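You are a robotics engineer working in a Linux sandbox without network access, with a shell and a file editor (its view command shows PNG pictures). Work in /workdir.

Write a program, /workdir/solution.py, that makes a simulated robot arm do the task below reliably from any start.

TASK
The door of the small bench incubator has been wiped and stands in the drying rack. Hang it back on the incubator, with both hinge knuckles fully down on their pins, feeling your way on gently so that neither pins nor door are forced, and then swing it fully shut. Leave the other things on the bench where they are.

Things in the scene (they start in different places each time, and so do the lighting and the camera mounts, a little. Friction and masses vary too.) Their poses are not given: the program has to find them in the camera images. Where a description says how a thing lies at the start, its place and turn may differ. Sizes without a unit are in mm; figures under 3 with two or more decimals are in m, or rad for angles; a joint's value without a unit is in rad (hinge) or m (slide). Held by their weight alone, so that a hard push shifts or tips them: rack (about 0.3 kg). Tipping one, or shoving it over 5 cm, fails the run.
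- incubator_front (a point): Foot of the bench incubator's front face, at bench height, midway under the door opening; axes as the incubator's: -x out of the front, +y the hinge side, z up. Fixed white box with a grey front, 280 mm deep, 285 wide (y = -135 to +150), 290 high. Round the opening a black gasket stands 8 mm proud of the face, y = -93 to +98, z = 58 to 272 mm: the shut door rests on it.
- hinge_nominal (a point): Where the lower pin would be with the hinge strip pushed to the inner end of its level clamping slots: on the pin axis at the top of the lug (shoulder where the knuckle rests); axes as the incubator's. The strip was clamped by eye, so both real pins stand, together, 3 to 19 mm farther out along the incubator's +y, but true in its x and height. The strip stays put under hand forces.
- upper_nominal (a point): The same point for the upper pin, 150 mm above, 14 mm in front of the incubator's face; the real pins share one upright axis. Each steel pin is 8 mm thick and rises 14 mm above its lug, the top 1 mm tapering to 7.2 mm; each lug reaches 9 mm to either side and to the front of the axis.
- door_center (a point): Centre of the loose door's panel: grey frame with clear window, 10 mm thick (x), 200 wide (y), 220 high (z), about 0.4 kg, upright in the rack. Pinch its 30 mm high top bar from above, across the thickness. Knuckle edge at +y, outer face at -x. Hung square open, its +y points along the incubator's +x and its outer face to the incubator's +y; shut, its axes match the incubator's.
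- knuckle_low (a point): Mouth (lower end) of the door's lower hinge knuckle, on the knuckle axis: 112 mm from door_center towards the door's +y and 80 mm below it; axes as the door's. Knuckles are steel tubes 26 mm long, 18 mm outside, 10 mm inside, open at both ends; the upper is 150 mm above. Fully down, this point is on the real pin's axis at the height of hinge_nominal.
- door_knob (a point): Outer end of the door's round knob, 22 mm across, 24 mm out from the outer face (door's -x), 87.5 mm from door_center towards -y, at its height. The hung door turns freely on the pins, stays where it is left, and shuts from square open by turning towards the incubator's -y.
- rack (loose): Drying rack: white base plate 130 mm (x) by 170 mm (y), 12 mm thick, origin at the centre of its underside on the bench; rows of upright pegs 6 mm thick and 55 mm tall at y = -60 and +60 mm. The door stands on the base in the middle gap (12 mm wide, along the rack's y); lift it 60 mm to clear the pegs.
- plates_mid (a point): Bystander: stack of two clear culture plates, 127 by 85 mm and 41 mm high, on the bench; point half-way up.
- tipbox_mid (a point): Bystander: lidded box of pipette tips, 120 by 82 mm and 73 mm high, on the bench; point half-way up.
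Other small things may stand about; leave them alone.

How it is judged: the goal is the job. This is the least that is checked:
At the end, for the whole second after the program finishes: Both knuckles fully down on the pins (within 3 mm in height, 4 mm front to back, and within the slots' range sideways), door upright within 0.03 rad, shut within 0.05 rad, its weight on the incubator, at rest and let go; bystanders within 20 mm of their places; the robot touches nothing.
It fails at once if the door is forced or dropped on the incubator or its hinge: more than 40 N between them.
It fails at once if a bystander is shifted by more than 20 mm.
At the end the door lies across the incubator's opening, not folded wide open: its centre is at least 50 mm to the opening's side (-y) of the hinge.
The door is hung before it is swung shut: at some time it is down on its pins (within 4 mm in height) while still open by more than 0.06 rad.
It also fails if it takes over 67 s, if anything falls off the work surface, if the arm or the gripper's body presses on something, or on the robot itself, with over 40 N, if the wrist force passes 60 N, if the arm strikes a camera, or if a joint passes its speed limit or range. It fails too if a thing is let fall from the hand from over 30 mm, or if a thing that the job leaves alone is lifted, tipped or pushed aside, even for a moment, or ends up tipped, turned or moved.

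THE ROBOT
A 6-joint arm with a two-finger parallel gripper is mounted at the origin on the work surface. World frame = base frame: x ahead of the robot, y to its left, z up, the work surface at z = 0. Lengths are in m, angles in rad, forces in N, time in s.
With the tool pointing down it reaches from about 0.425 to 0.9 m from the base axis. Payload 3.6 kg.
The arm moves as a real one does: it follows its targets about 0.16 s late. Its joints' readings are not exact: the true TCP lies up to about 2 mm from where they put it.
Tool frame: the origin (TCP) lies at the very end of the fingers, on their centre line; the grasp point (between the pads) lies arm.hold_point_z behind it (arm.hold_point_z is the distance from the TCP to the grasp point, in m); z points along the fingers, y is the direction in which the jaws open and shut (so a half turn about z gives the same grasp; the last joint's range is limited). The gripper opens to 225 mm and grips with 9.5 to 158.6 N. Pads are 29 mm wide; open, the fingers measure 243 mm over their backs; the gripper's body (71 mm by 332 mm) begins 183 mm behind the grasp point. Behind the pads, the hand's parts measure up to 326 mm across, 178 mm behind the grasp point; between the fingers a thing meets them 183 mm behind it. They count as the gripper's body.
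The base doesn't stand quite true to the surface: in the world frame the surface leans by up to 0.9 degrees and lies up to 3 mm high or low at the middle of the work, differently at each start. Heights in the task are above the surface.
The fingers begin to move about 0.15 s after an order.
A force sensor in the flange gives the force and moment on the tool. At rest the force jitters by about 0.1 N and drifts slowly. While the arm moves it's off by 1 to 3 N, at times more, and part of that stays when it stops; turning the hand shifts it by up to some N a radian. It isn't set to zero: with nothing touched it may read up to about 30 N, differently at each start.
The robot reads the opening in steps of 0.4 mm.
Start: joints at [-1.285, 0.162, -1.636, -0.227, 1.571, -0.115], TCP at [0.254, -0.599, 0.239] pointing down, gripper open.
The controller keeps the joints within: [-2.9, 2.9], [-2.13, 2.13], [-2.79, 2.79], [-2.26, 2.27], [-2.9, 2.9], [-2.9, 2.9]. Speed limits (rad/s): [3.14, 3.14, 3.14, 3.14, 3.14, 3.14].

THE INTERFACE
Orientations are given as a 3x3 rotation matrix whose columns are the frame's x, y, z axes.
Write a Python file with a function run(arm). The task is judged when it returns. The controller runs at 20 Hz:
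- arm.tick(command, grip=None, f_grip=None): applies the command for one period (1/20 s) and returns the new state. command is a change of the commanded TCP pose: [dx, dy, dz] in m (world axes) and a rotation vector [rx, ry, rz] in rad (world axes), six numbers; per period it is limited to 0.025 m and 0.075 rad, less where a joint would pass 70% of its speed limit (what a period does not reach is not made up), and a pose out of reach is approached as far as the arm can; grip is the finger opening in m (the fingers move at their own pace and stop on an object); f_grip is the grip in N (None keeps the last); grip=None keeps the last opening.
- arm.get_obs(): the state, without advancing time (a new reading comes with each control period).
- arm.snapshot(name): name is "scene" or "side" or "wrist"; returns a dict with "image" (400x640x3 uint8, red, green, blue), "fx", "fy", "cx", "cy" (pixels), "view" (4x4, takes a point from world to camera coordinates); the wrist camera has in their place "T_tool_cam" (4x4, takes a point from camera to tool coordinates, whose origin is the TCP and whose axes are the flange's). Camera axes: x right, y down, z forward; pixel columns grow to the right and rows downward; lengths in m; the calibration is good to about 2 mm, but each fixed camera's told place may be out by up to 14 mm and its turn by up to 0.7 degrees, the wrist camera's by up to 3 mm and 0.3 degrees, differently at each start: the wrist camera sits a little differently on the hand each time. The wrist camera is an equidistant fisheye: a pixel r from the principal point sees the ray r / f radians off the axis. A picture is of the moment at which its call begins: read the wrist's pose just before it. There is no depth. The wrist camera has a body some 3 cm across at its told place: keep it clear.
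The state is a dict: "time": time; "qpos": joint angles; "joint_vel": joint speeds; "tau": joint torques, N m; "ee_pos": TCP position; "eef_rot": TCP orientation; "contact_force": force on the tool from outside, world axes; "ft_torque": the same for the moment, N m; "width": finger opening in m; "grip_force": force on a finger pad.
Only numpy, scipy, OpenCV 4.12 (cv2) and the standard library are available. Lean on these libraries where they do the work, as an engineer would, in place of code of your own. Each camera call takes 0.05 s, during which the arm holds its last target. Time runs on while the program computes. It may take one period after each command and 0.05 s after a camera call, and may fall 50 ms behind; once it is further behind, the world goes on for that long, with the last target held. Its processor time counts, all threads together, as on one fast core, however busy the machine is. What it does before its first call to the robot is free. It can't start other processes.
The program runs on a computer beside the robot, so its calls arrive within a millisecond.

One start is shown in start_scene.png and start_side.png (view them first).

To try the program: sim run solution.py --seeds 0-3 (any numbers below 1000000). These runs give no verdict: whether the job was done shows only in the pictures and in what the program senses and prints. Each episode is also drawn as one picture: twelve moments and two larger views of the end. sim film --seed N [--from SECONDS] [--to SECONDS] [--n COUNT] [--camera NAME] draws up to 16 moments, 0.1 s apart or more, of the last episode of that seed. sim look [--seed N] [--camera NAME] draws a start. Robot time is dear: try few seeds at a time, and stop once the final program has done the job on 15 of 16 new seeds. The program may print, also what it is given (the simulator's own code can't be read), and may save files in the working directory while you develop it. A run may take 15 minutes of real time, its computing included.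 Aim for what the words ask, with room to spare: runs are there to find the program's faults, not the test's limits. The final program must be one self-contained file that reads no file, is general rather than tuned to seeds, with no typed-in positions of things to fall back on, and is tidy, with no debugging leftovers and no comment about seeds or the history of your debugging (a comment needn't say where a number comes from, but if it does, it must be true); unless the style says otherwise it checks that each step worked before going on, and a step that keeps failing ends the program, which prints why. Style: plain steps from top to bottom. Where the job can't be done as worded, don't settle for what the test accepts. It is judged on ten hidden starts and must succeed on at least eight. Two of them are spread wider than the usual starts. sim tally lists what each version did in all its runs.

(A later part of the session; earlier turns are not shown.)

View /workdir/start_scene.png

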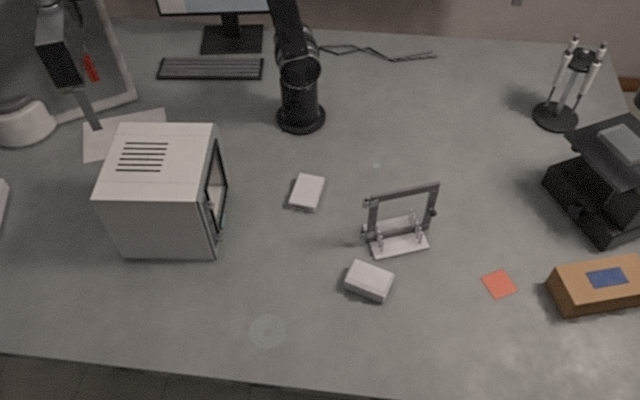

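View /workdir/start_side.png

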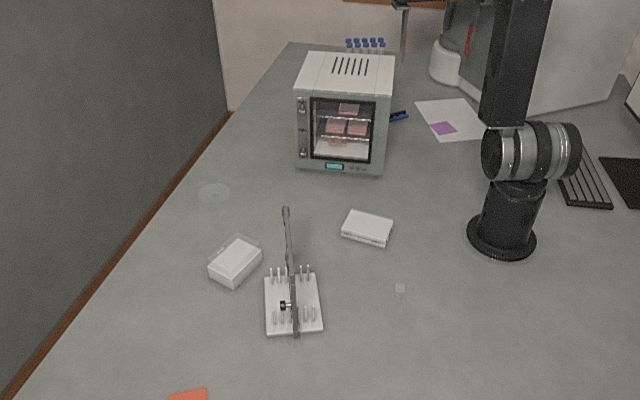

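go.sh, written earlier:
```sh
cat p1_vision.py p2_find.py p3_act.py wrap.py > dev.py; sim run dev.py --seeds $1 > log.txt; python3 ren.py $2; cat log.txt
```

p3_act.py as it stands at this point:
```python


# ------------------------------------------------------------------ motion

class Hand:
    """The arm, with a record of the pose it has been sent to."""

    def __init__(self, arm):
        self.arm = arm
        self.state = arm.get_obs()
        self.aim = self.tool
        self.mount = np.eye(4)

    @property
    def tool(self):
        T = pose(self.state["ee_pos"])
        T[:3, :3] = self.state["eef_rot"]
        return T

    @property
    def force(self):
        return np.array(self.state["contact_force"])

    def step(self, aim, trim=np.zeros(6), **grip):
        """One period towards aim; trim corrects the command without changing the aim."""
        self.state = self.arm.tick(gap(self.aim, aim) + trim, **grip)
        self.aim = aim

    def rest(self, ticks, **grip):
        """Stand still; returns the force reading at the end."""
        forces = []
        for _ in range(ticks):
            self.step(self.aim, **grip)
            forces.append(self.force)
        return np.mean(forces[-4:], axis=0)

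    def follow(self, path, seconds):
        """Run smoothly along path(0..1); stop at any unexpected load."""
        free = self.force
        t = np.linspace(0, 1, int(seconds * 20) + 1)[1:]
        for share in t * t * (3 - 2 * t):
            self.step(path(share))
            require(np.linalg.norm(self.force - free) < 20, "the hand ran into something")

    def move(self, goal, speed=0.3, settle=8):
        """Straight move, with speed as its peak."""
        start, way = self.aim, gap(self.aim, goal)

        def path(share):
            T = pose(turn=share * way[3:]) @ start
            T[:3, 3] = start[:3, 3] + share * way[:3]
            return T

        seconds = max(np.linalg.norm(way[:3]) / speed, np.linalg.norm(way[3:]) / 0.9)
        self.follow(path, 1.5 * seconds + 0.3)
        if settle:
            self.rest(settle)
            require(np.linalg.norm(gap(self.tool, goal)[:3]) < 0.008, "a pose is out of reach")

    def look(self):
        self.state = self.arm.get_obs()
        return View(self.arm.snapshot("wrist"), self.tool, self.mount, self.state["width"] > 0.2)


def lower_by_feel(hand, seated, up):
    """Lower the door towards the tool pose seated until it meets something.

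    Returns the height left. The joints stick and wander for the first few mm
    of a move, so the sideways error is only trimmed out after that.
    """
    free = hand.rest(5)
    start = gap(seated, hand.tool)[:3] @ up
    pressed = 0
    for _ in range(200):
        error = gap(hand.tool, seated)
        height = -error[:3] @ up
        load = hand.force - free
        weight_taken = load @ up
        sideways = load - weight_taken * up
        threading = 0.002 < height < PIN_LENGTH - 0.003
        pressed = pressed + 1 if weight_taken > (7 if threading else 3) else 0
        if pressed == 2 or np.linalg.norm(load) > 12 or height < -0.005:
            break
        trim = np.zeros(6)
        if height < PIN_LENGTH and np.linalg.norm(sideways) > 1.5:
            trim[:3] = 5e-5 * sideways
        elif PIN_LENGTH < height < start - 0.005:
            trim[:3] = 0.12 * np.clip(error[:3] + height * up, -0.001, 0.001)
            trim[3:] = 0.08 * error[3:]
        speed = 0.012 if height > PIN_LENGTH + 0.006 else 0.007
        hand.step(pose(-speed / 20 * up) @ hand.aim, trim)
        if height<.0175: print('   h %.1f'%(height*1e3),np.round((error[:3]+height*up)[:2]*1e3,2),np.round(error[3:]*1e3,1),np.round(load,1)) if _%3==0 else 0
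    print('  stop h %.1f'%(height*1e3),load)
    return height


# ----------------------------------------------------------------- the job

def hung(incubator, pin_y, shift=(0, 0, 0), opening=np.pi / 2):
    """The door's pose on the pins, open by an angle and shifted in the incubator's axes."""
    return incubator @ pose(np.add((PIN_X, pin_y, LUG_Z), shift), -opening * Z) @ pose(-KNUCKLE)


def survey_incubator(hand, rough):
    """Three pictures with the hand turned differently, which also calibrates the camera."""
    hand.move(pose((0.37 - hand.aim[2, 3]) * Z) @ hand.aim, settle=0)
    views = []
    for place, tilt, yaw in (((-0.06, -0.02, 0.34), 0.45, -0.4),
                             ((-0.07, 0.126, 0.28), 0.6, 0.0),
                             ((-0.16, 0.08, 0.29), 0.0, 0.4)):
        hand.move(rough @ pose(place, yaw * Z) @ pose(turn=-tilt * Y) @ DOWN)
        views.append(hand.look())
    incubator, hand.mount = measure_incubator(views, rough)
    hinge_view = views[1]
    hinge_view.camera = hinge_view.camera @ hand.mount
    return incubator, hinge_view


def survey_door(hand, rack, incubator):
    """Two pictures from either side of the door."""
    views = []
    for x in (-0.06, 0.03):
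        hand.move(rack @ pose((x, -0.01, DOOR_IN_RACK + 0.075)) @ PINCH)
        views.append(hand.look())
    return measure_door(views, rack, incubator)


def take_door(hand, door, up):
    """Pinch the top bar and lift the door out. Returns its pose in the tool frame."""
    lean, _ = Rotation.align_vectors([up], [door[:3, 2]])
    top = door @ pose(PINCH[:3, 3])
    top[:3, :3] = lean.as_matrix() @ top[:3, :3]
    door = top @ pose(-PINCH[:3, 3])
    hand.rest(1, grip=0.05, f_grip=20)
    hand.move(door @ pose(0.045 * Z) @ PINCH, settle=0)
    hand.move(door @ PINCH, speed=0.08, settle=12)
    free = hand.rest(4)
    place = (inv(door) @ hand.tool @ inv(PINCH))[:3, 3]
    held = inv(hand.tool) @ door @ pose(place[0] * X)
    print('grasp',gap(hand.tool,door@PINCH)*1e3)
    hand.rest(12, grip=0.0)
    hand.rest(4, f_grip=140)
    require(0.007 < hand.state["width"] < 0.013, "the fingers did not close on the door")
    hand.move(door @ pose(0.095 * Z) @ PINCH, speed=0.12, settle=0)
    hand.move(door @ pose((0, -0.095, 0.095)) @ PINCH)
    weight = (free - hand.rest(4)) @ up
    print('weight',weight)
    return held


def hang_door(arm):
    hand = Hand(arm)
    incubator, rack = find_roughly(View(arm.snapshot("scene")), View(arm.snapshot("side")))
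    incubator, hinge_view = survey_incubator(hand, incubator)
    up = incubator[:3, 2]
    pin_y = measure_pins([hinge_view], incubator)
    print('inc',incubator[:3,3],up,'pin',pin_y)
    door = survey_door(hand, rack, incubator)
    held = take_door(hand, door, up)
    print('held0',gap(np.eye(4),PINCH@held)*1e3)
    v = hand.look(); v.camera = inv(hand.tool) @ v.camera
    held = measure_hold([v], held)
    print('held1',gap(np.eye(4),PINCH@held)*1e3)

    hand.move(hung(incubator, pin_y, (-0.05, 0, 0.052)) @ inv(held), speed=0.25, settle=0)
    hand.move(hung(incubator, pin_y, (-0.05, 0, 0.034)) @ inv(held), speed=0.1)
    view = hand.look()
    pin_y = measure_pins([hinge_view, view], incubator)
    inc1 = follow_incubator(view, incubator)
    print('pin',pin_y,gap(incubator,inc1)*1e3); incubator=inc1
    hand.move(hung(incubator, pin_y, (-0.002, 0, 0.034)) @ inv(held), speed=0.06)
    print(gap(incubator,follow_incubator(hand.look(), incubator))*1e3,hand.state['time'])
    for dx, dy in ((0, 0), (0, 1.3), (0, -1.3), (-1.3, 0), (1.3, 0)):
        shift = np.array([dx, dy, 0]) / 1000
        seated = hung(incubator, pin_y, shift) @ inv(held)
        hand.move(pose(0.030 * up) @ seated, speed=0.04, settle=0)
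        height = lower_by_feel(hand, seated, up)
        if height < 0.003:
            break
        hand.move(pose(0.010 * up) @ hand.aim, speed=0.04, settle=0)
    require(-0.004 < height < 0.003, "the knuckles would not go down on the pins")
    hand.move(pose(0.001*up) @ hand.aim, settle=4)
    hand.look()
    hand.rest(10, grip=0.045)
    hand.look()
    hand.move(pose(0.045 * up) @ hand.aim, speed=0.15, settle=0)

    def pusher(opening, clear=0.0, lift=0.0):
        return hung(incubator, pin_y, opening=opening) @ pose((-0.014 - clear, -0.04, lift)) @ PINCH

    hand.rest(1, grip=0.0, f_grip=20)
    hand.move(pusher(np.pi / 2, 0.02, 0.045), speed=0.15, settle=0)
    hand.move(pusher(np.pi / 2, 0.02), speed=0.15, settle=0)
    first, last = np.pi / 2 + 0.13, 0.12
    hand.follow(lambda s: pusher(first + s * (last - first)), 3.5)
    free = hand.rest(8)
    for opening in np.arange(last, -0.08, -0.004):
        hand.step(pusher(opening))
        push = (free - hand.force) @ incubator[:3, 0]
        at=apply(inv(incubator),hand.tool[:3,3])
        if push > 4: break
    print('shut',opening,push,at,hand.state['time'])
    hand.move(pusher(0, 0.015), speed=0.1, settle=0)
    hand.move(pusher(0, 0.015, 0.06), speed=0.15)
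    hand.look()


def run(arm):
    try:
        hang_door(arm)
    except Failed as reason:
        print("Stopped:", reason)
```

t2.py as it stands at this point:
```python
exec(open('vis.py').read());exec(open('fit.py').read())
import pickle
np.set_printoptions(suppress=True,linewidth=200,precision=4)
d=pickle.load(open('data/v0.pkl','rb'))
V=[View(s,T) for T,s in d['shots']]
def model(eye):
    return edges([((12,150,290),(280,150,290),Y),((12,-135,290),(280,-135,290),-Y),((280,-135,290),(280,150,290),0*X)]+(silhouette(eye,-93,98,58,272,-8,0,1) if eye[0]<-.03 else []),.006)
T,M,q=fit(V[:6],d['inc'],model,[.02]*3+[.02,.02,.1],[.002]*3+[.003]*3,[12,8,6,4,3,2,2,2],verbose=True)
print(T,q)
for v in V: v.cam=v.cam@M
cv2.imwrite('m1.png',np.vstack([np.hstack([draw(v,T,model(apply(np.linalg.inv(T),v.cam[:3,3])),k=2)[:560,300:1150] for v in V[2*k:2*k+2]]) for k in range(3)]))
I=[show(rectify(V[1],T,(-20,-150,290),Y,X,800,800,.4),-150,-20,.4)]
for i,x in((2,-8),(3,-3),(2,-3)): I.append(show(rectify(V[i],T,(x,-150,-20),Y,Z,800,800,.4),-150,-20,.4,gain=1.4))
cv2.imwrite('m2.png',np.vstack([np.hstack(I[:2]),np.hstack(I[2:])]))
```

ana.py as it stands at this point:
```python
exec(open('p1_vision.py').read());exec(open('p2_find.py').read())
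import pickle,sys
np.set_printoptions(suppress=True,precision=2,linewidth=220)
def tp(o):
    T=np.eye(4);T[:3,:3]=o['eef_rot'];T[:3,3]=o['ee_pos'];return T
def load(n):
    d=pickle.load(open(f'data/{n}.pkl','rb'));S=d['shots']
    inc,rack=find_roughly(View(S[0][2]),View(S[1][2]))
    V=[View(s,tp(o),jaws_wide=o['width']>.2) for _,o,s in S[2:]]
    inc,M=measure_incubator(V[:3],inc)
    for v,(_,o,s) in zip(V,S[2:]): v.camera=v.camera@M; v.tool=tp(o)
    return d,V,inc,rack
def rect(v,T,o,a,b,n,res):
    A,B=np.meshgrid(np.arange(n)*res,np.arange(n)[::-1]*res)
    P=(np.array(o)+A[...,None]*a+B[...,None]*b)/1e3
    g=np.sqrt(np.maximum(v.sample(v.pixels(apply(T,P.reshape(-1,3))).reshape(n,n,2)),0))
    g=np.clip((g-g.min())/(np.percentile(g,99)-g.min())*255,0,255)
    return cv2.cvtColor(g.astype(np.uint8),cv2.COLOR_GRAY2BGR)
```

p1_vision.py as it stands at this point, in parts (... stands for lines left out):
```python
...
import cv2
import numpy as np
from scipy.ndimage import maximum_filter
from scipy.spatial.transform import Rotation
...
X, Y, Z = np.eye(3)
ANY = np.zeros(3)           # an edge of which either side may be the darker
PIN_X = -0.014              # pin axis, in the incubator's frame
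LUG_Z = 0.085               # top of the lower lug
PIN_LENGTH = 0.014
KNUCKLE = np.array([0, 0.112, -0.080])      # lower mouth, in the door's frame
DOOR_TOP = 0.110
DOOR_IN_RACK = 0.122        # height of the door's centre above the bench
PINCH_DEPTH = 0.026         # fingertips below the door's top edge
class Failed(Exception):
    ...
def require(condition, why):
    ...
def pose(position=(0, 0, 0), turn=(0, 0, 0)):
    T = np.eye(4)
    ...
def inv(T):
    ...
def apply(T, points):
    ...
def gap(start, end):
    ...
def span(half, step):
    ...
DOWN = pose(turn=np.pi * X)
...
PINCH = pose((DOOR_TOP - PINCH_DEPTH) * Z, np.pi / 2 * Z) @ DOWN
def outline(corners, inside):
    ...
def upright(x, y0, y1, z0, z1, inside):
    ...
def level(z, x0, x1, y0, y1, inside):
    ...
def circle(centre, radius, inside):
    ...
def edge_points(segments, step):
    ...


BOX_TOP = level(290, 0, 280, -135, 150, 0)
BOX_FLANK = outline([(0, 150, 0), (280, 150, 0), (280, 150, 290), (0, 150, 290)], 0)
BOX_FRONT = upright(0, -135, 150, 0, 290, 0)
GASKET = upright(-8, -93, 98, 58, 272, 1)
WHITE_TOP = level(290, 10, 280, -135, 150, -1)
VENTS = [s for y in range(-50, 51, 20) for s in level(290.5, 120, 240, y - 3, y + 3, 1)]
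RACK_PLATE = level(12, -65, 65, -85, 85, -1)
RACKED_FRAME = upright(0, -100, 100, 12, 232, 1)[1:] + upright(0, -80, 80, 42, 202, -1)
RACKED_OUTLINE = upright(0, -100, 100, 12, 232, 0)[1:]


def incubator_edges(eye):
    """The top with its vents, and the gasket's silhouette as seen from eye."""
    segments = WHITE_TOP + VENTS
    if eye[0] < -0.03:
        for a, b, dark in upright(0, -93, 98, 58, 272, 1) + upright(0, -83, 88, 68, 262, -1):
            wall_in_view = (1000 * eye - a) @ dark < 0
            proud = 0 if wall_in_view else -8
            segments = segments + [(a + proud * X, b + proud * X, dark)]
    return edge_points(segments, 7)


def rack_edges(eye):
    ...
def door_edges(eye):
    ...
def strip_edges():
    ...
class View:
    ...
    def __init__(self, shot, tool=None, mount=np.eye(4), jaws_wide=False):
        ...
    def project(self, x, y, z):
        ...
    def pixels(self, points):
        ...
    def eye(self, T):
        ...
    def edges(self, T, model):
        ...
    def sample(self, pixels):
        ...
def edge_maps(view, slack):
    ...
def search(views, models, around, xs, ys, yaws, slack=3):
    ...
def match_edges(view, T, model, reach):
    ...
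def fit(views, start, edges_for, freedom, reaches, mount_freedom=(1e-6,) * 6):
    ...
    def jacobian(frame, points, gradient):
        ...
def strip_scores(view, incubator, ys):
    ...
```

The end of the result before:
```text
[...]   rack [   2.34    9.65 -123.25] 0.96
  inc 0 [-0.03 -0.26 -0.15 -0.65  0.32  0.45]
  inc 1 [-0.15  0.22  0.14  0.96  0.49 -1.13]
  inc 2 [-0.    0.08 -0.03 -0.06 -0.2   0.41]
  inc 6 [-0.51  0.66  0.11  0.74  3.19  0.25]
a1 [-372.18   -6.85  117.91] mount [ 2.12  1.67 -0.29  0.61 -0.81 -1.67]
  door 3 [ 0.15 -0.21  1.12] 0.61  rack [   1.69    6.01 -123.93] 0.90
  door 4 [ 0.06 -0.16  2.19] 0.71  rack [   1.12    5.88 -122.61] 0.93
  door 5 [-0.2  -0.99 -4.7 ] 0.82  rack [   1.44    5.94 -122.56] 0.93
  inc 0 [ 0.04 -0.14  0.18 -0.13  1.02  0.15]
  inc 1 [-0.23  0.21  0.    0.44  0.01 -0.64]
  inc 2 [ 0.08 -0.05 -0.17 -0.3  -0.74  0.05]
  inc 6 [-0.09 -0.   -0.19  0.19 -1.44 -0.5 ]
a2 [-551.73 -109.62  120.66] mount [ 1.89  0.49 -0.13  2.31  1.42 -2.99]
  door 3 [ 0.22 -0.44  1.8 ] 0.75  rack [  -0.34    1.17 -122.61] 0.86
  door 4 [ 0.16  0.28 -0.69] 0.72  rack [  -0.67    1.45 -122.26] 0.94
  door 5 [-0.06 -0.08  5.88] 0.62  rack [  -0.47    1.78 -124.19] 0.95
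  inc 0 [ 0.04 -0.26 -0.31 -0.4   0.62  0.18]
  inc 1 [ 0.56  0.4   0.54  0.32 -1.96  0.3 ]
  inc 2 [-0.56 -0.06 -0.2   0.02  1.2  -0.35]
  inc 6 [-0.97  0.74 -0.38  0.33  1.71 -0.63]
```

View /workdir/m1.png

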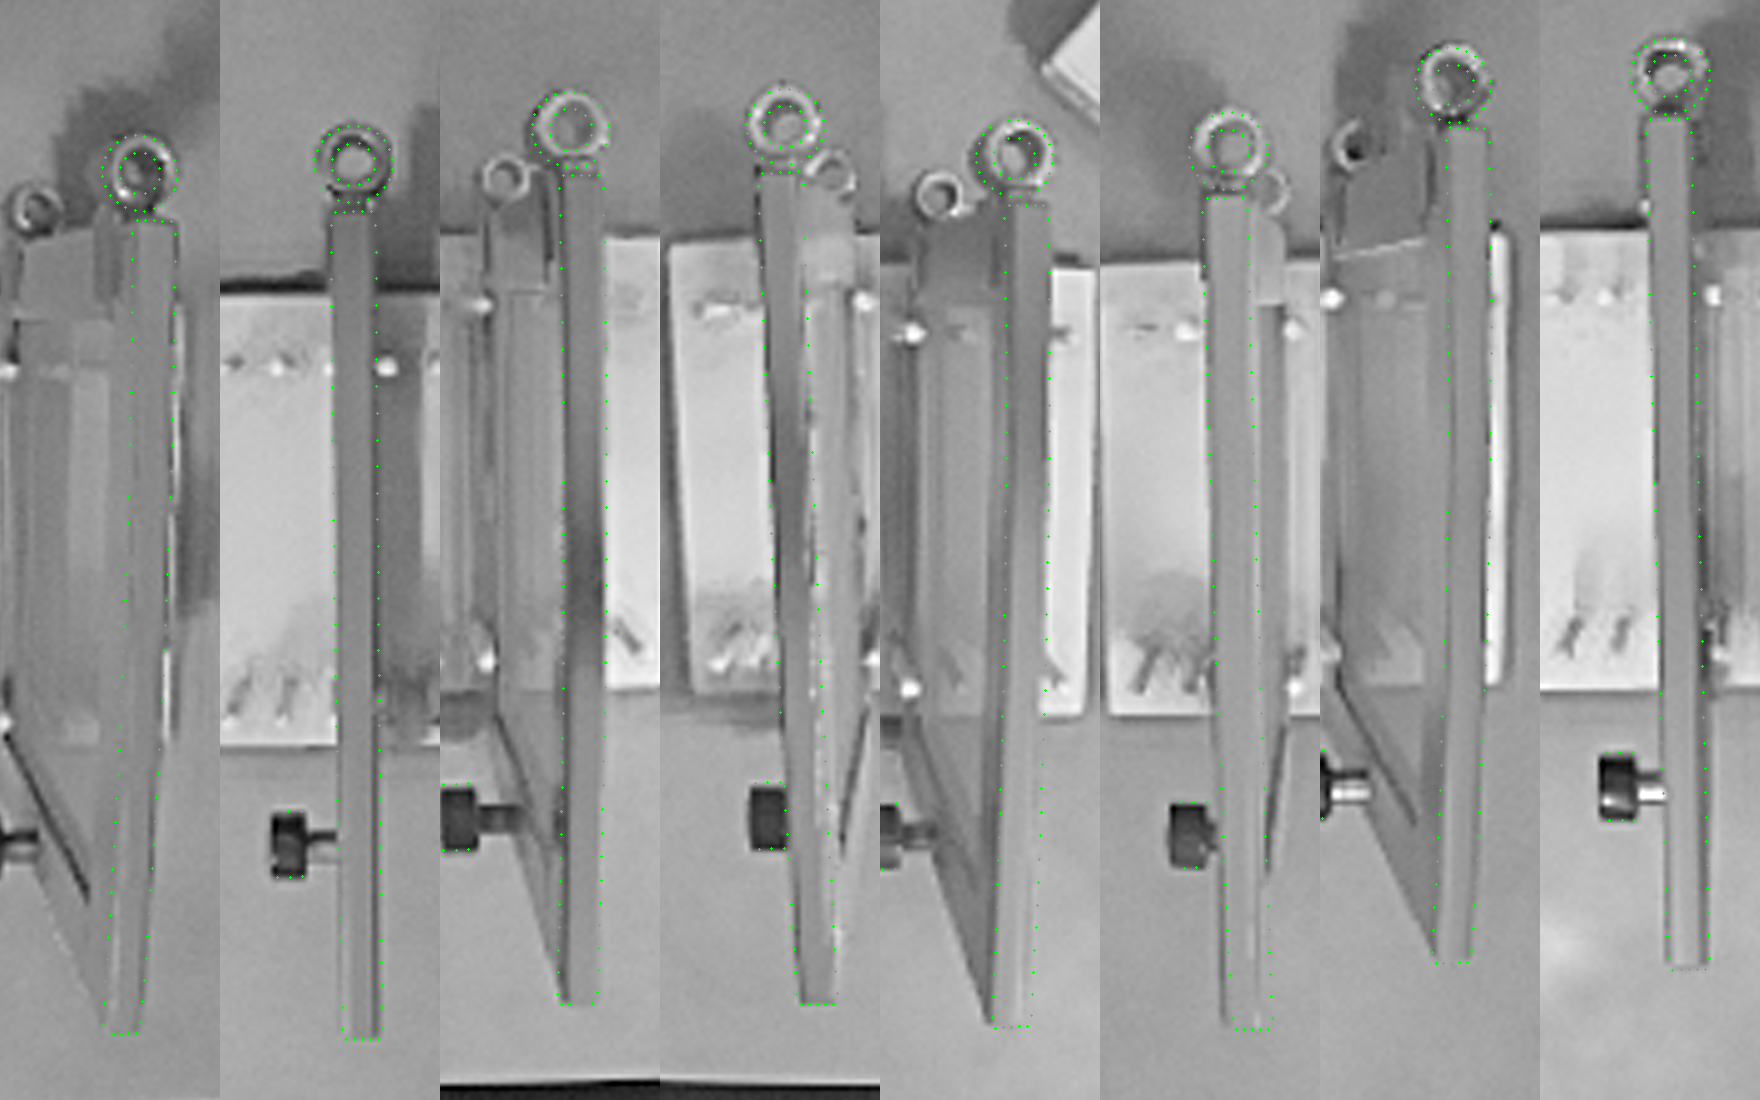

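```bash
cd /workdir; sed -i 's/height < -0.005/height < -0.011/; s/-0.004 < height < 0.003/-0.01 < height < 0.003/; s/if _%3==0/if _%6==0/' p3_act.py; python3 - <<'E'
s=open('p3_act.py').read()
s=s.replace("    hand.rest(10, grip=0.045)\n    hand.look()\n    hand.move(pose(0.045 * up) @ hand.aim, speed=0.15, settle=0)\n","    hand.rest(14, grip=0.08)\n    hand.look()\n    hand.move(pose(0.065 * up) @ hand.aim, speed=0.15); hand.look()\n")
s=s.replace("    hand.rest(12, grip=0.0)\n","    hand.look(); hand.rest(12, grip=0.0)\n").replace("    hand.move(door @ pose(0.095 * Z)","    hand.look(); hand.move(door @ pose(0.095 * Z)")
open('p3_act.py','w').write(s)
E
sh go.sh 4 c; python3 -c "
import pickle,numpy as np,cv2
np.set_printoptions(suppress=True,linewidth=200,precision=2)
d=pickle.load(open('data/c4.pkl','rb'));L=d['log']
print([(n,round(o['time'],1)) for n,o,_ in d['shots']])
t0=d['shots'][7][1]['time']
for u,o in L:
  if t0<o['time']<t0+1.5: print('%.2f'%o['time'],o['ee_pos']*1e3,o['contact_force'],o['ft_torque'],o['width'],round(o['grip_force']))
I=[cv2.resize(s[2]['image'][70:300,280:360,::-1],None,fx=3,fy=3,interpolation=cv2.INTER_CUBIC) for s in d['shots'][7:15]]
cv2.imwrite('m1.png',np.hstack(I))
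"
```

View /workdir/m1.png

```text
seed 4: ran (43.73 s, 1.03 s of it while the program computed)
  peaks (forces smoothed over 0.04 s; joint_speed as a share of its limit): {'wrist_N': 17.19, 'joint_speed': 0.37}
  printed:
    inc [ 0.5557 -0.1621  0.0022] [0.0052 0.002  1.    ] pin 0.11940000000000041
    grasp [-0.085   0.2307 -0.5458  0.7612  0.4747 -0.0707]
    weight 5.292954577713593
    held0 [-0.     -0.3145 -0.5455 -0.8972  0.0238 -0.0658]
    held1 [-0.2019 -0.2853 -0.5547 -0.8972  0.0233 -1.2398]
    pin 0.1189000000000004 [ 0.0122  0.491  -0.0053  0.031   0.0555  0.0713]
    [-0.702  -0.3637 -0.5237  0.0642 -0.0672 -0.0079] 25.3333
       h 15.3 [-0.02 -0.22] [-0.4 -1.4 -0. ] [-0.2 -0.6  0.3]
       h 13.0 [-0.06 -0.33] [-0.7 -1.1 -0. ] [-0.1 -0.7  0.1]
       h 10.9 [-0.05 -0.36] [-0.7 -1.  -0. ] [-0.6 -0.7 -0.8]
       h 8.8 [-0.05 -0.37] [-0.7 -1.  -0. ] [-0.1 -1.4 -0.3]
       h 6.7 [-0.06 -0.38] [-0.7 -1.  -0. ] [-0.1 -0.7 -0.3]
       h 4.6 [-0.03 -0.  ] [-0.7 -1.   0.5] [-0.2  0.1 -0.1]
       h 2.5 [-0.02 -0.  ] [-0.7 -1.   0.5] [-0.4 -0.4 -0.4]
       h 0.4 [-0.03 -0.01] [-0.7 -1.   0.5] [-0.7 -0.9 -0.9]
       h -1.7 [-0.03 -0.02] [-0.7 -1.   0. ] [-0.4 -1.1 -0.7]
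       h -3.8 [-0.03 -0.02] [-0.7 -1.  -0.5] [-0.1 -0.3 -0.5]
       h -5.6 [-0.25  0.02] [-0.6 -0.3 -0.5] [-0.7  0.6  2.4]
      stop h -5.9 [-1.1171  1.1806  5.9491]
    shut -0.012000000000000122 11.573244352599167 [-0.0288 -0.0332  0.2494] 40.5333
    KEY 75492740
seed 4 drawn, picture: /workdir/pics/film_32_4.png
1 run
[('scene', 0.0), ('side', 0.1), ('wrist', 5.3), ('wrist', 6.8), ('wrist', 8.7), ('wrist', 11.7), ('wrist', 12.8), ('wrist', 15.5), ('wrist', 16.4), ('wrist', 19.2), ('wrist', 23.4), ('wrist', 25.3), ('wrist', 31.2), ('wrist', 31.9), ('wrist', 33.3), ('wrist', 42.4)]
15.63 [493.83 331.43 202.93] [-4.4  -1.26 -0.66] [-0.03  0.09  0.04] 0.050184000000000006 0
15.68 [493.84 331.42 202.93] [-4.23 -1.4  -0.57] [-0.04  0.08  0.03] 0.050184000000000006 0
15.73 [493.83 331.43 202.93] [-4.27 -1.21 -0.87] [-0.03  0.09  0.03] 0.050184000000000006 0
15.78 [493.83 331.43 202.93] [-4.46 -1.21 -0.  ] [-0.04  0.13  0.02] 0.047232 0
15.83 [493.83 331.43 202.93] [-4.51 -1.19 -0.06] [-0.04  0.14  0.02] 0.041697000000000005 0
15.88 [493.83 331.43 202.93] [-4.56 -1.57  0.01] [-0.04  0.14  0.02] 0.035424000000000004 0
15.93 [493.83 331.43 202.93] [-4.37 -1.18 -0.19] [-0.04  0.13  0.03] 0.028782000000000002 0
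15.98 [493.84 331.43 202.93] [-4.33 -1.23 -0.04] [-0.05  0.13  0.03] 0.02214 0
16.03 [493.83 331.43 202.93] [-4.32 -1.22  0.01] [-0.04  0.13  0.02] 0.015498000000000001 0
16.08 [493.83 331.43 202.93] [-2.81 -0.5   0.8 ] [ 0.1  -0.28  0.01] 0.009963000000000001 21
16.13 [493.84 331.43 202.93] [-4.21 -1.36  0.39] [-0.04  0.11 -0.  ] 0.009963000000000001 20
16.18 [493.84 331.43 202.94] [-4.4  -1.11  0.34] [-0.05  0.13 -0.01] 0.009963000000000001 20
16.23 [493.84 331.43 202.93] [-4.81 -1.23  0.43] [-0.02  0.17  0.02] 0.009594 140
16.28 [493.84 331.43 202.94] [-4.49 -1.21  0.16] [-0.04  0.2   0.01] 0.009594 140
16.33 [493.84 331.43 202.94] [-4.57 -1.37  0.1 ] [-0.03  0.19  0.02] 0.009594 140
16.38 [493.83 331.43 202.93] [-4.46 -1.36  0.06] [-0.04  0.2   0.01] 0.009594 140
16.48 [493.84 331.43 202.93] [-4.71 -1.24  0.18] [-0.04  0.18  0.02] 0.009594 140
16.53 [493.83 331.43 202.93] [-4.7  -1.36  0.09] [-0.03  0.19  0.02] 0.009594 140
16.58 [493.84 331.44 202.93] [-4.59 -1.42  0.03] [-0.03  0.19  0.01] 0.009594 140
16.63 [493.84 331.44 202.94] [-4.56 -1.18  0.17] [-0.04  0.19  0.01] 0.009594 140
16.68 [493.81 331.42 202.93] [-3.43 -0.79  3.41] [ 0.05 -0.01  0.01] 0.009594 140
16.73 [493.24 331.12 202.95] [-2.26 -0.7  -1.88] [ 0.31 -0.92  0.03] 0.009594 140
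16.78 [492.03 330.53 203.05] [-4.07 -1.44 -7.43] [ 0.12 -0.25  0.03] 0.009594 140
16.83 [491.16 330.09 204.08] [-4.97 -1.23 -9.33] [0.01 0.01 0.02] 0.009594 140
16.88 [491.23 330.13 207.13] [-5.22 -0.52 -8.63] [0.04 0.05 0.02] 0.009594 140
16.93 [491.85 330.44 211.57] [-4.24 -0.83 -6.71] [0.03 0.04 0.03] 0.009594 140
16.98 [492.53 330.78 216.61] [-4.69 -0.97 -6.3 ] [0.03 0.04 0.03] 0.009594 140
```

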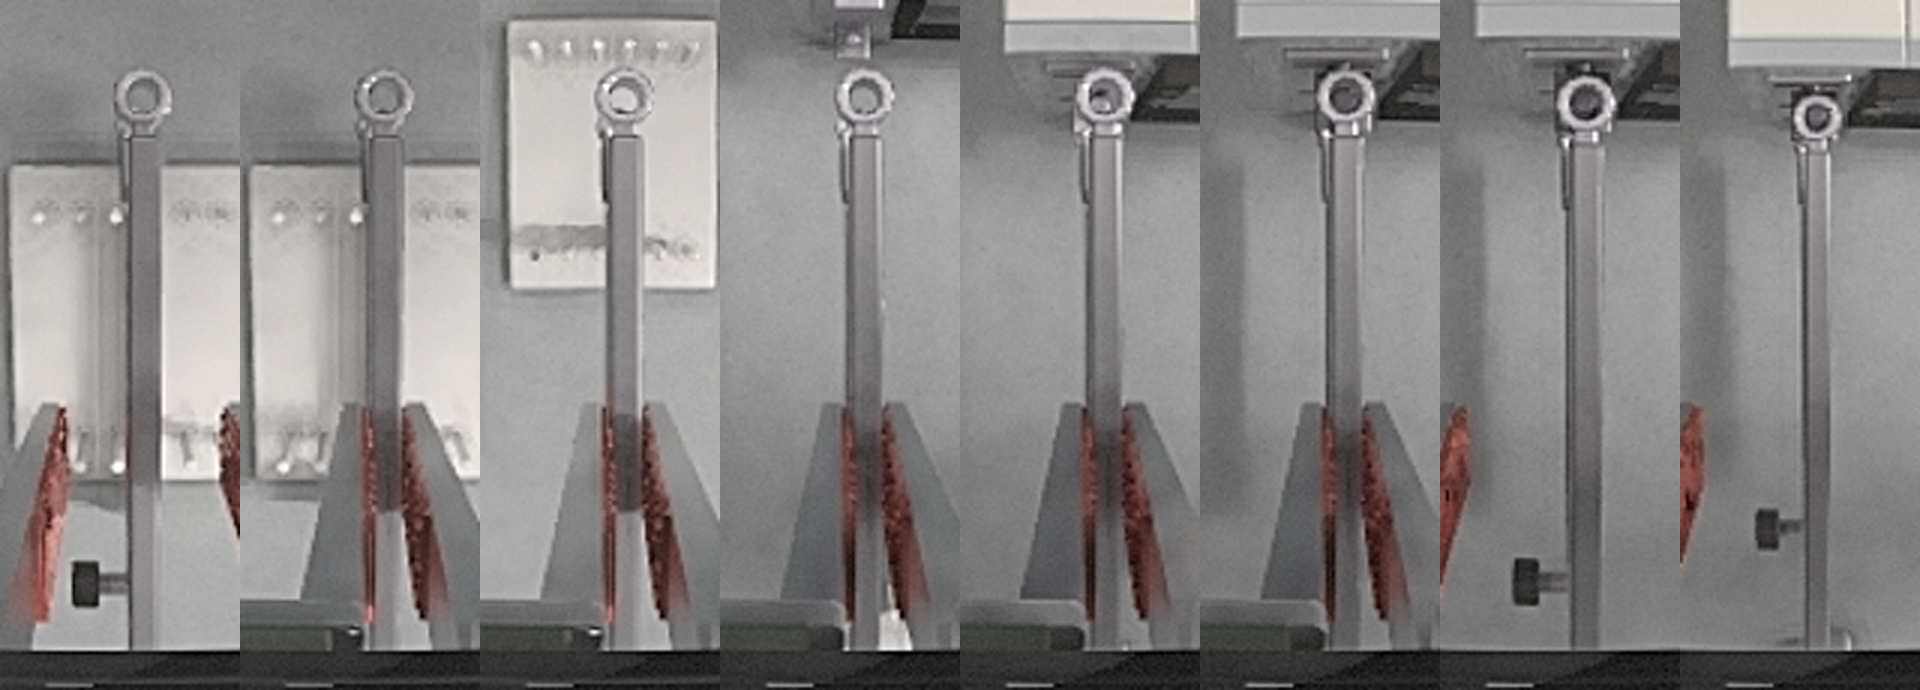

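```bash
cd /workdir; cat > t9.py <<'E'
exec(open('ana.py').read())
d,V,inc,rack=load('c4')
D=measure_door(V[3:5],rack,inc)
def hung(incubator, pin_y, shift=(0, 0, 0), opening=np.pi / 2):
    return incubator @ pose(np.add((PIN_X, pin_y, LUG_Z), shift), -opening * Z) @ pose(-KNUCKLE)
for k in (11,12,13):V[k].jaws_wide=True
V[5].jaws_wide=True
T,_,q=fit([V[5]],D,door_edges,[.003,.003,.02,.0003,.0003,.01],[3,2,2,1.5,1.5,1.5]);print(gap(D,T)*1e3,q)
for k,op in ((11,np.pi/2),(12,np.pi/2),(13,0)):
    I=follow_incubator(V[k],inc);print(gap(inc,I)*1e3)
    H=hung(I,.119,(0,0,-.003),op)
    T,_,q=fit([V[k]],H,door_edges,[.003,.003,.02,.0003,.0003,.01],[4,3,2,2,1.5,1.5,1.5]);print(k,apply(inv(I)@T,KNUCKLE)*1e3,T[2,3],q)
cv2.imwrite('m1.png',cv2.resize(d['shots'][-1][2]['image'][:300,:,::-1],None,fx=2.5,fy=2.5,interpolation=cv2.INTER_CUBIC))
t0=d['shots'][-2][1]['time']
for u,o in d['log'][::2]:
  if t0+1.5<o['time']<41.5: print('%.2f'%o['time'],apply(inv(inc),o['ee_pos'])*1e3,o['contact_force'])
E
python3 t9.py
```

View /workdir/m1.png

```text
[-0.36  0.11  2.68  0.02  0.    2.87] 0.8865979381443299
[-0.66  0.35 -0.42  0.04 -0.02  0.07]
11 [-14.16 119.93  79.56] 0.1604275258611149 0.6363636363636364
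[-0.65 -0.13 -0.63  0.18 -0.05  0.03]
12 [-15.49 119.97  78.12] 0.15879223590763 0.7155963302752294
[ 0.94 -0.43 -1.67 -0.01  0.09  0.01]
13 [-13.7  118.59  78.01] 0.15847800061900474 0.7711864406779662
34.93 [-166.73  153.16  255.82] [-5.46  0.91 -1.67]
35.03 [-166.74  152.79  251.33] [-5.32  1.17 -0.77]
35.13 [-166.74  152.1   248.88] [-5.81  1.6  -0.77]
35.23 [-166.74  150.68  246.27] [-5.14  1.02 -0.37]
35.33 [-166.73  148.08  244.89] [-4.52  0.82 -2.61]
35.43 [-166.71  145.22  246.36] [-5.    0.87 -1.55]
35.53 [-166.69  141.28  247.81] [-5.21  0.98 -1.35]
35.63 [-166.66  136.37  248.58] [-4.64  1.14 -0.58]
35.73 [-166.64  130.63  248.78] [-4.37  1.24 -1.28]
35.83 [-166.61  124.08  248.81] [-4.89  0.87 -0.94]
35.93 [-166.57  116.85  248.87] [-4.11 -0.33 -1.77]
36.03 [-166.53  108.97  248.91] [-3.81  0.51 -1.34]
36.13 [-166.48  100.54  248.96] [-4.86  1.7  -1.29]
36.23 [-165.43   91.74  249.01] [-4.15  1.2  -1.53]
36.33 [-163.58   82.71  249.08] [-4.28  0.54 -1.08]
36.43 [-161.04   73.47  249.14] [-4.56 -0.25 -0.93]
36.53 [-157.81   64.17  249.21] [-4.67  0.23 -0.64]
36.63 [-153.9    54.93  249.28] [-4.26 -0.35 -0.17]
36.73 [-149.33   45.75  249.23] [-3.4  -1.03 -1.65]
36.83 [-144.13   36.91  249.24] [-3.63 -0.85 -1.55]
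36.93 [-138.34   28.43  249.25] [-3.35 -1.   -1.74]
37.03 [-132.04   20.42  249.25] [-3.4  -0.27 -1.93]
37.13 [-125.32   12.95  249.25] [-3.61 -1.67 -2.25]
37.23 [-118.28    6.07  249.24] [-4.56 -0.72 -2.09]
37.33 [-111.01   -0.11  249.26] [-3.5  -0.5  -1.35]
37.43 [-103.63   -5.52  249.35] [-3.77 -0.72 -1.09]
37.53 [-96.26 -10.22 249.46] [-3.25 -1.04 -1.42]
37.63 [-89.01 -14.24 249.59] [-2.81 -1.55 -2.09]
37.73 [-82.03 -17.63 249.72] [-2.4  -1.22 -1.07]
37.83 [-75.42 -20.44 249.82] [-3.04 -1.47 -0.81]
37.93 [-69.3  -22.73 249.92] [-2.85 -1.88 -1.49]
38.03 [-63.79 -24.56 249.98] [-2.65 -1.06 -1.93]
38.13 [-58.98 -25.98 250.04] [-2.71 -2.22 -1.02]
38.23 [-54.97 -27.05 250.07] [-2.42 -2.29 -0.81]
38.33 [-51.78 -27.81 250.14] [-1.97 -2.37 -1.4 ]
38.43 [-49.49 -28.26 250.28] [-1.73 -2.12 -1.02]
38.53 [-48.23 -28.47 250.38] [-2.24 -1.78 -1.15]
38.63 [-47.87 -29.05 250.15] [-1.55 -0.89 -1.16]
38.73 [-47.32 -29.6  249.91] [-1.7  -1.26 -1.57]
38.83 [-47.14 -29.88 249.77] [-2.15 -1.43 -1.71]
38.93 [-47.03 -30.06 249.68] [-2.07 -1.26 -1.79]
39.03 [-46.61 -30.19 249.69] [-1.97 -1.09 -1.52]
39.13 [-45.58 -30.36 249.8 ] [-1.92 -0.94 -1.22]
39.23 [-44.43 -30.78 249.58] [-2.39 -1.31 -1.14]
39.33 [-43.25 -31.13 249.41] [-2.01 -1.64 -1.39]
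39.43 [-42.03 -31.32 249.46] [-1.85 -1.46 -1.01]
39.53 [-40.82 -31.5  249.49] [-2.03 -1.23 -1.54]
39.63 [-39.61 -31.68 249.52] [-1.22 -1.18 -1.62]
39.73 [-38.4  -31.86 249.54] [-1.67 -1.09 -1.46]
39.83 [-37.19 -32.03 249.57] [-1.84 -0.91 -1.18]
39.93 [-35.98 -32.21 249.56] [-2.11 -0.9  -1.34]
40.03 [-34.78 -32.37 249.57] [-2.17 -0.84 -0.86]
40.13 [-33.61 -32.71 249.46] [-1.79 -1.26 -1.66]
40.23 [-32.42 -32.93 249.43] [-1.09 -1.27 -1.27]
40.33 [-31.21 -33.06 249.44] [-1.59 -1.83 -0.94]
40.43 [-30.   -33.19 249.44] [-1.69 -1.86 -1.3 ]
40.53 [-29.27 -33.26 249.42] [-0.51 10.12 -0.5 ]
40.63 [-29.32 -33.22 249.4 ] [-6.53 14.38  2.72]
40.73 [-29.37 -33.32 249.39] [-1.33 12.37  2.33]
40.83 [-29.71 -33.46 249.45] [ 0.2  -1.32 -1.05]
40.93 [-31.81 -33.72 249.34] [-1.6  -2.36 -1.42]
41.03 [-36.31 -33.58 249.38] [-2.46 -1.82 -1.24]
41.13 [-40.18 -33.42 249.44] [-1.97 -1.41 -1.83]
41.23 [-42.26 -33.43 249.58] [-1.38 -2.5  -0.8 ]
41.33 [-43.73 -36.23 248.61] [-2.15 -1.57 -4.25]
41.43 [-44.08 -36.38 253.74] [-2.28 -2.02 -3.03]
```

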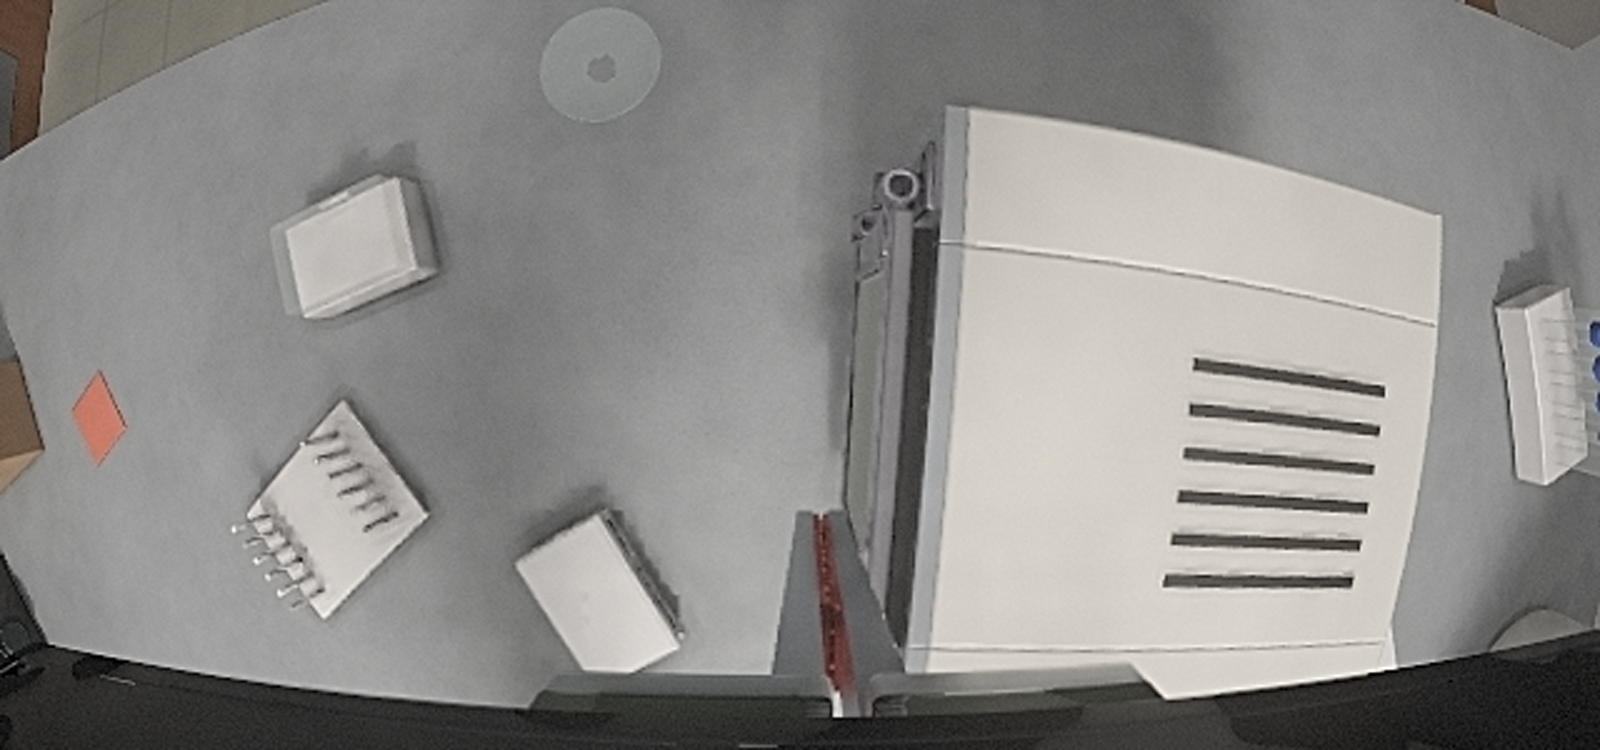

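```bash
cd /workdir; cat > t10.py <<'E'
exec(open('ana.py').read())
FS,K1=1,0
def project(self,x,y,z):
    if self.fisheye:
        r=np.hypot(x,y)+1e-12;th=np.arctan2(r,z);scale=FS*th*(1+K1*th*th)/r
    else: scale=1/z
    return (x*scale*self.focal[0]+self.centre[0],y*scale*self.focal[1]+self.centre[1])
View.project=project
D={n:load(n) for n in ('c4','b3','a1','a2')}
for FS,K1 in ((1,0),(.99,0),(1.01,0),(1,.02),(1,-.02),(.99,.03),(.98,.05),(1.01,-.03)):
    line='%.3f %.3f'%(FS,K1)
    for n,(d,_,inc,rack) in D.items():
        V=[View(s,tp(o),jaws_wide=o['width']>.2) for _,o,s in d['shots'][2:]]
        I,M,q=fit(V[:3],inc,incubator_edges,[.005]*3+[.01,.01,.02],[4,3,3,2,2,2,2,2],[.005]*3+[.003]*3)
        for v in V: v.camera=v.camera@M
        r=[]
        for v in V[:3]:
            T=fit([v],I,incubator_edges,[.002]*6,[2,2])[0];r+=list(match_edges(v,T,incubator_edges(v.eye(T)),2)[2])
        P=measure_door(V[3:5],rack,I)
        line+=' | res %.3f mz %.1f dz %.1f n %.1f %.1f'%(np.mean(np.minimum(np.abs(r),.8)),M[2,3]*1e3,(inv(I)@P)[2,3]*1e3-122,I[0,2]*1e3,I[1,2]*1e3)
    print(line)
FS,K1=1,0
d,V,inc,rack=D['c4']
for k in (0,1,2,8):
    v=V[k];T=fit([v],inc,incubator_edges,[.002]*6,[2,2])[0];eye=v.eye(T)
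    segs=WHITE_TOP+[(a+(0 if (1000*eye-a)@dk<0 else -8)*X,b+(0 if (1000*eye-a)@dk<0 else -8)*X,dk) for a,b,dk in upright(0,-93,98,58,272,1)+upright(0,-83,88,68,262,-1)]+VENTS
    print(np.array([np.median(match_edges(v,T,edge_points([s],3),2)[2]) for s in segs]))
E
python3 t10.py 2>/dev/null
```

```text
1.000 0.000 | res 0.237 mz -2.3 dz -5.1 n 5.4 2.1 | res 0.248 mz 1.1 dz -3.9 n -19.0 -3.2 | res 0.216 mz -0.5 dz -4.0 n 7.2 0.9 | res 0.201 mz -0.3 dz -1.5 n -5.8 -6.3
0.990 0.000 | res 0.251 mz 2.0 dz -2.9 n 4.8 6.3 | res 0.248 mz 5.1 dz -2.4 n -19.3 0.2 | res 0.225 mz 3.6 dz -1.7 n 6.3 5.1 | res 0.207 mz 4.0 dz 1.7 n -6.5 -1.5
1.010 0.000 | res 0.239 mz -6.6 dz -6.6 n 6.0 -1.9 | res 0.268 mz -2.7 dz -5.3 n -18.1 -6.4 | res 0.225 mz -4.5 dz -5.7 n 8.5 -2.5 | res 0.215 mz -4.5 dz -4.3 n -5.0 -10.8
1.000 0.020 | res 0.271 mz -5.9 dz -3.1 n 6.9 -1.3 | res 0.297 mz -1.7 dz -1.4 n -15.7 -5.0 | res 0.270 mz -3.1 dz -1.5 n 10.0 -1.2 | res 0.262 mz -3.3 dz -0.1 n -3.1 -9.5
1.000 -0.020 | res 0.292 mz 1.6 dz -6.8 n 2.7 6.1 | res 0.279 mz 3.8 dz -5.5 n -19.6 2.2 | res 0.279 mz 2.5 dz -6.4 n 2.7 4.9 | res 0.267 mz 2.7 dz -2.3 n -8.0 -1.1
0.990 0.030 | res 0.290 mz -3.5 dz -0.7 n 6.6 0.1 | res 0.307 mz 0.8 dz 0.9 n -15.4 -3.7 | res 0.289 mz -0.7 dz 0.8 n 10.0 0.3 | res 0.287 mz -0.6 dz 2.1 n -4.1 -7.8
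0.980 0.050 | res 0.333 mz -3.7 dz -0.4 n 1.0 -1.7 | res 0.325 mz 2.1 dz 1.4 n -18.0 -4.8 | res 0.321 mz -0.7 dz 1.3 n 6.8 -2.2 | res 0.324 mz -0.4 dz 3.5 n -9.6 -6.7
1.010 -0.030 | res 0.314 mz -1.2 dz -8.8 n 2.7 4.7 | res 0.295 mz 0.9 dz -7.6 n -18.5 2.0 | res 0.295 mz -0.3 dz -8.9 n 2.1 3.2 | res 0.269 mz 1.9 dz -4.2 n -2.9 -3.1
[-0.25 -0.01  0.56  0.08 -0.01 -0.35 -0.03 -0.26 -0.02 -0.2   0.08 -0.03 -0.04  0.65 -0.11  0.31 -0.08  0.39 -0.07  0.29 -0.11  0.55 -0.16  0.11 -0.35  0.5  -0.14  0.19 -0.25  0.56  0.01  0.18 -0.22  0.68  0.19  0.17]
[-0.21 -0.04  0.89  0.01  0.21  0.03  0.54 -0.34 -0.21 -0.29  0.13 -0.06  0.23  0.55  0.24  0.42  0.1   0.51  0.07  0.09  0.1   0.41  0.14  0.3  -0.    0.26  0.    0.39 -0.02  0.26  0.01  0.41  0.01  0.42  0.05  0.35]
[ 0.     nan  0.6   0.02  0.03 -0.08  0.42 -0.04 -0.03 -0.28  0.07 -0.04  0.32   nan  0.49  0.59  0.13   nan  0.36  0.5   0.29   nan  0.26  0.63   nan   nan   nan   nan   nan   nan   nan   nan   nan   nan   nan   nan]
[ 0.01   nan  1.19  0.05 -0.1  -0.14  0.37  0.04 -0.08 -0.08  0.19 -0.2    nan   nan   nan   nan   nan   nan   nan   nan   nan   nan   nan   nan   nan   nan   nan   nan   nan   nan   nan   nan   nan   nan   nan   nan]
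```

```bash
cd /workdir; cat > t11.py <<'E'
exec(open('ana.py').read())
from scipy.optimize import least_squares
from scipy.sparse import lil_matrix
names='ymin ymax xback xfront vx0 vx1 vw vz vy gout gin fs'.split()
def segs(eye,p):
    s=level(290,10+p[3],280+p[2],-135+p[0],150+p[1],-1)+[q for y in range(-50,51,20) for q in level(290.5+p[7],120+p[4],240+p[5],y-3-p[6]+p[8],y+3+p[6]+p[8],1)]
    g,h=p[9],p[10]
    if eye[0]<-.03:
        for a,b,dk in upright(0,-93-g,98+g,58-g,272+g,1)+upright(0,-83+h,88-h,68+h,262-h,-1):
            x=0 if (1000*eye-a)@dk<0 else -8; s.append((a+x*X,b+x*X,dk))
    return s
sets=[]
d=pickle.load(open('data/v0.pkl','rb'));V=[View(s,T,jaws_wide=True) for T,s in d['shots']][:6]
inc,M=measure_incubator(V[1:],d['inc'])
for v in V:v.camera=v.camera@M
sets.append((V,inc,M))
for n in sys.argv[1:]:
    d,V,inc,rack=load(n);M=inv(V[0].tool@d['shots'][2][2]['T_tool_cam'])@V[0].camera
    sets.append((V[:3]+[V[6]],inc,M))
obs=[]
for si,(V,inc,M) in enumerate(sets):
    for v in V:
        T=fit([v],inc,incubator_edges,[.002]*6,[2,2])[0];eye=v.eye(T);rows=[]
        for k,s in enumerate(segs(eye,np.zeros(12))):
            P,nm,off,c,_=match_edges(v,T,edge_points([s],7),2)
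            if not len(P): continue
            a,b=np.array(s[0])/1e3,np.array(s[1])/1e3
            t=(apply(inv(T),P)-a)@(b-a)/((b-a)@(b-a))
            rows.append(np.c_[np.full(len(P),k),t,v.pixels(P)+off[:,None]*nm,nm])
        obs.append((si,v,eye,np.vstack(rows)))
ns,nv=len(sets),len(obs)
def res(x,free):
    p=x[:12];out=[p/free]
    for j,(si,v,eye,R) in enumerate(obs):
        y=x[12+12*si:24+12*si]*1e-3;e=x[12+12*ns+6*j:18+12*ns+6*j]*1e-3
        S=segs(eye,p);A=np.array([s[0] for s in S]);B=np.array([s[1] for s in S]);k=R[:,0].astype(int)
        P=(A[k]+R[:,1:2]*(B[k]-A[k]))/1e3
        T=inv(v.camera@pose(y[6:9]+e[:3],y[9:]+e[3:]))@sets[si][1]@pose(y[:3],y[3:6])
        uv=(np.stack(v.project(*apply(T,P).T),-1)-v.centre)*(1+p[11]/100)+v.centre
        r=((uv-R[:,2:4])*R[:,4:]).sum(1)/.4
        out+=[r/(1+r*r)**.25,e/np.array([3e-4]*3+[6e-4]*3)]
    for si in range(ns): out.append((x[18+12*si:24+12*si]*1e-3+gap(np.eye(4),sets[si][2]))/np.array([.002]*3+[.003]*3))
    return np.concatenate(out)
for fs in (1e-4,1):
    r=least_squares(res,np.zeros(12+12*ns+6*nv),args=(np.array([2]*11+[fs]),),max_nfev=8)
    print(r.cost,dict(zip(names,np.round(r.x[:12],2).tolist())));print(r.x[12:12+12*ns].reshape(ns,12))
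E
time python3 t11.py a1 a2 b3 b4
```

```text
1618.6303776239793 {'ymin': -0.24, 'ymax': -0.26, 'xback': -0.23, 'xfront': -0.1, 'vx0': -0.77, 'vx1': 0.43, 'vw': 0.02, 'vz': 0.92, 'vy': 0.05, 'gout': -0.18, 'gin': -0.42, 'fs': -0.0}
[[-0.08 -0.49 -0.04 -0.05  0.66  1.01  0.36 -0.16 -0.03 -0.48  0.49 -0.51]
 [ 0.3  -0.74 -0.13 -0.88 -0.93 -0.37 -0.06  0.44  0.18  1.42  1.15  0.77]
 [-0.52  0.37  0.32 -0.89  0.92  1.87 -0.99  0.19 -0.52 -0.35  1.02 -1.44]
 [-0.27 -0.1  -0.25 -0.5   0.44  0.71 -0.48  0.26  0.07  0.2   0.97  0.11]
 [ 0.28  0.16  0.51 -0.84 -0.59  0.67 -0.43  0.23 -0.61  1.08  0.26 -0.43]]
1618.421201024077 {'ymin': -0.24, 'ymax': -0.27, 'xback': -0.21, 'xfront': -0.1, 'vx0': -0.77, 'vx1': 0.45, 'vw': 0.02, 'vz': 0.9, 'vy': 0.04, 'gout': -0.18, 'gin': -0.41, 'fs': -0.05}
[[-0.11 -0.47 -0.01 -0.03  0.59  1.05  0.36 -0.13  0.13 -0.5   0.44 -0.53]
 [ 0.31 -0.71 -0.06 -0.81 -1.06 -0.31 -0.03  0.47  0.32  1.45  1.03  0.76]
 [-0.51  0.4   0.4  -0.81  0.74  1.94 -0.94  0.23 -0.37 -0.29  0.88 -1.45]
 [-0.26 -0.06 -0.17 -0.44  0.29  0.78 -0.45  0.29  0.21  0.26  0.83  0.08]
 [ 0.29  0.2   0.58 -0.77 -0.72  0.72 -0.4   0.26 -0.47  1.1   0.12 -0.45]]

real	0m46.790s
user	0m58.759s
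sys	0m0.520s
```

```bash
cd /workdir; python3 - <<'E'
s=open('p1_vision.py').read()
s=s.replace("level(290.5, 120, 240, y - 3","level(291.3, 119.3, 240.4, y - 3").replace("upright(0, -83, 88, 68, 262, -1)","upright(0, -83.3, 88.3, 67.7, 262.3, -1)")
open('p1_vision.py','w').write(s)
E
cat > t12.py <<'E'
exec(open('ana.py').read())
for n,dz in (('b3',3.9),('c4',5.4),('a1',4),('a2',2)):
    d,V,inc,rack=load(n)
    D=measure_door(V[3:5],rack,inc);print(n,inc[:3,2]*1e3,(inv(inc)@D)[2,3]*1e3)
    D=D@pose(dz*1e-3*Z)
    for k in (3,4)+((5,) if n!='b3' else ()):
        v=V[k];v.jaws_wide=True
        T=fit([v],D,door_edges,[.003,.003,1e-5,.0003,.0003,.01],[3,2,2,1.5,1.5,1.5])[0]
        def m(T,s):
            P,nm,off,c,_=match_edges(v,T,edge_points([s],1.5),2)
            if not len(P):return np.nan
            a,b=np.array(s[0])/1e3,np.array(s[1])/1e3;ax=X if abs(a[0]-b[0])<1e-9 else Y
            g=((v.pixels(P+1e-3*T[:3,:3]@ax)-v.pixels(P))*nm).sum(1)
            return np.median(off/g)+1e3*a@ax
        R,_=search([v],[rack_edges(0)],D@pose(-.122*Z),span(.01,.002),span(.02,.002),[0.])
        R=fit([v],R,rack_edges,[.003,.003,1e-5,.0003,.0003,.01],[3,2,2,1.5,1.5,1.5])[0]
        print(k,'bar',np.array([m(T,s) for s in level(110,-5,5,-100,100,0)]),'knob',np.array([m(T,s) for s in level(0,-29,-17,-98.5,-76.5,1)]),'ring',np.array([m(T,((-2,y,96),(2,y,96),dk)) for y,dk in((121,ANY),(117,-Y),(107,Y))]),'rack',np.array([m(R,s) for s in RACK_PLATE]))
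E
python3 t12.py
```

```text
b3 [-16.45  -1.77 999.86] 119.09183746795055
3 bar [-98.54   4.76  99.62  -4.65] knob [-98.61 -15.41 -75.61 -28.03] ring [120.27 117.56 106.56] rack [-84.3   64.71  83.33 -64.96]
4 bar [-98.71   3.76  98.66  -4.84] knob [-98.58 -16.8  -75.84 -28.12] ring [120.98 117.75 106.19] rack [-83.87  64.37  84.47 -64.18]
c4 [  6.38   3.01 999.98] 117.51856751490169
3 bar [-98.68   4.66  99.76  -4.89] knob [-97.95 -16.21 -76.25 -27.69] ring [119.05 117.37 105.93] rack [-84.3   64.    84.33 -63.94]
4 bar [-97.96   4.75  99.68  -4.75] knob [-97.61 -17.1  -76.2  -29.92] ring [119.95 117.35 106.56] rack [-83.57  64.33  84.32 -64.05]
5 bar [  nan  5.12 99.59 -5.08] knob [-98.01 -16.66 -74.76 -28.71] ring [120.38 118.55 107.45] rack [-84.48  63.94  84.82 -64.24]
a1 [  8.63   2.31 999.96] 118.50004102771243
3 bar [-99.28   4.21  99.96  -4.89] knob [-98.31 -17.92 -76.68 -29.92] ring [119.22 117.2  105.62] rack [-83.8   64.01  84.58 -64.66]
4 bar [-97.73   5.48 100.03  -5.47] knob [-97.71 -18.11 -76.14 -30.89] ring [121.07 118.66 107.18] rack [-84.24  64.51  84.27 -64.28]
5 bar [  nan  4.62 99.96 -4.7 ] knob [-98.75 -17.4  -75.37 -29.65] ring [121.2  117.55 106.49] rack [-83.25  64.29  84.91 -64.57]
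a2 [ -4.48  -5.29 999.98] 121.11658601732674
3 bar [-98.81   4.83  99.81  -4.15] knob [-98.83 -16.22 -76.53 -29.21] ring [120.82 118.17 105.59] rack [-84.74  64.46  84.7  -64.62]
4 bar [-98.19   3.91 100.2   -4.98] knob [-97.95 -17.29 -75.95 -29.63] ring [119.94 117.97    nan] rack [-84.68  64.75  84.6  -64.71]
5 bar [  nan  5.03 99.6  -6.07] knob [-98.98 -17.37 -76.34 -29.4 ] ring [120.32 117.74 105.66] rack [-84.49  64.33  84.93 -64.64]
```

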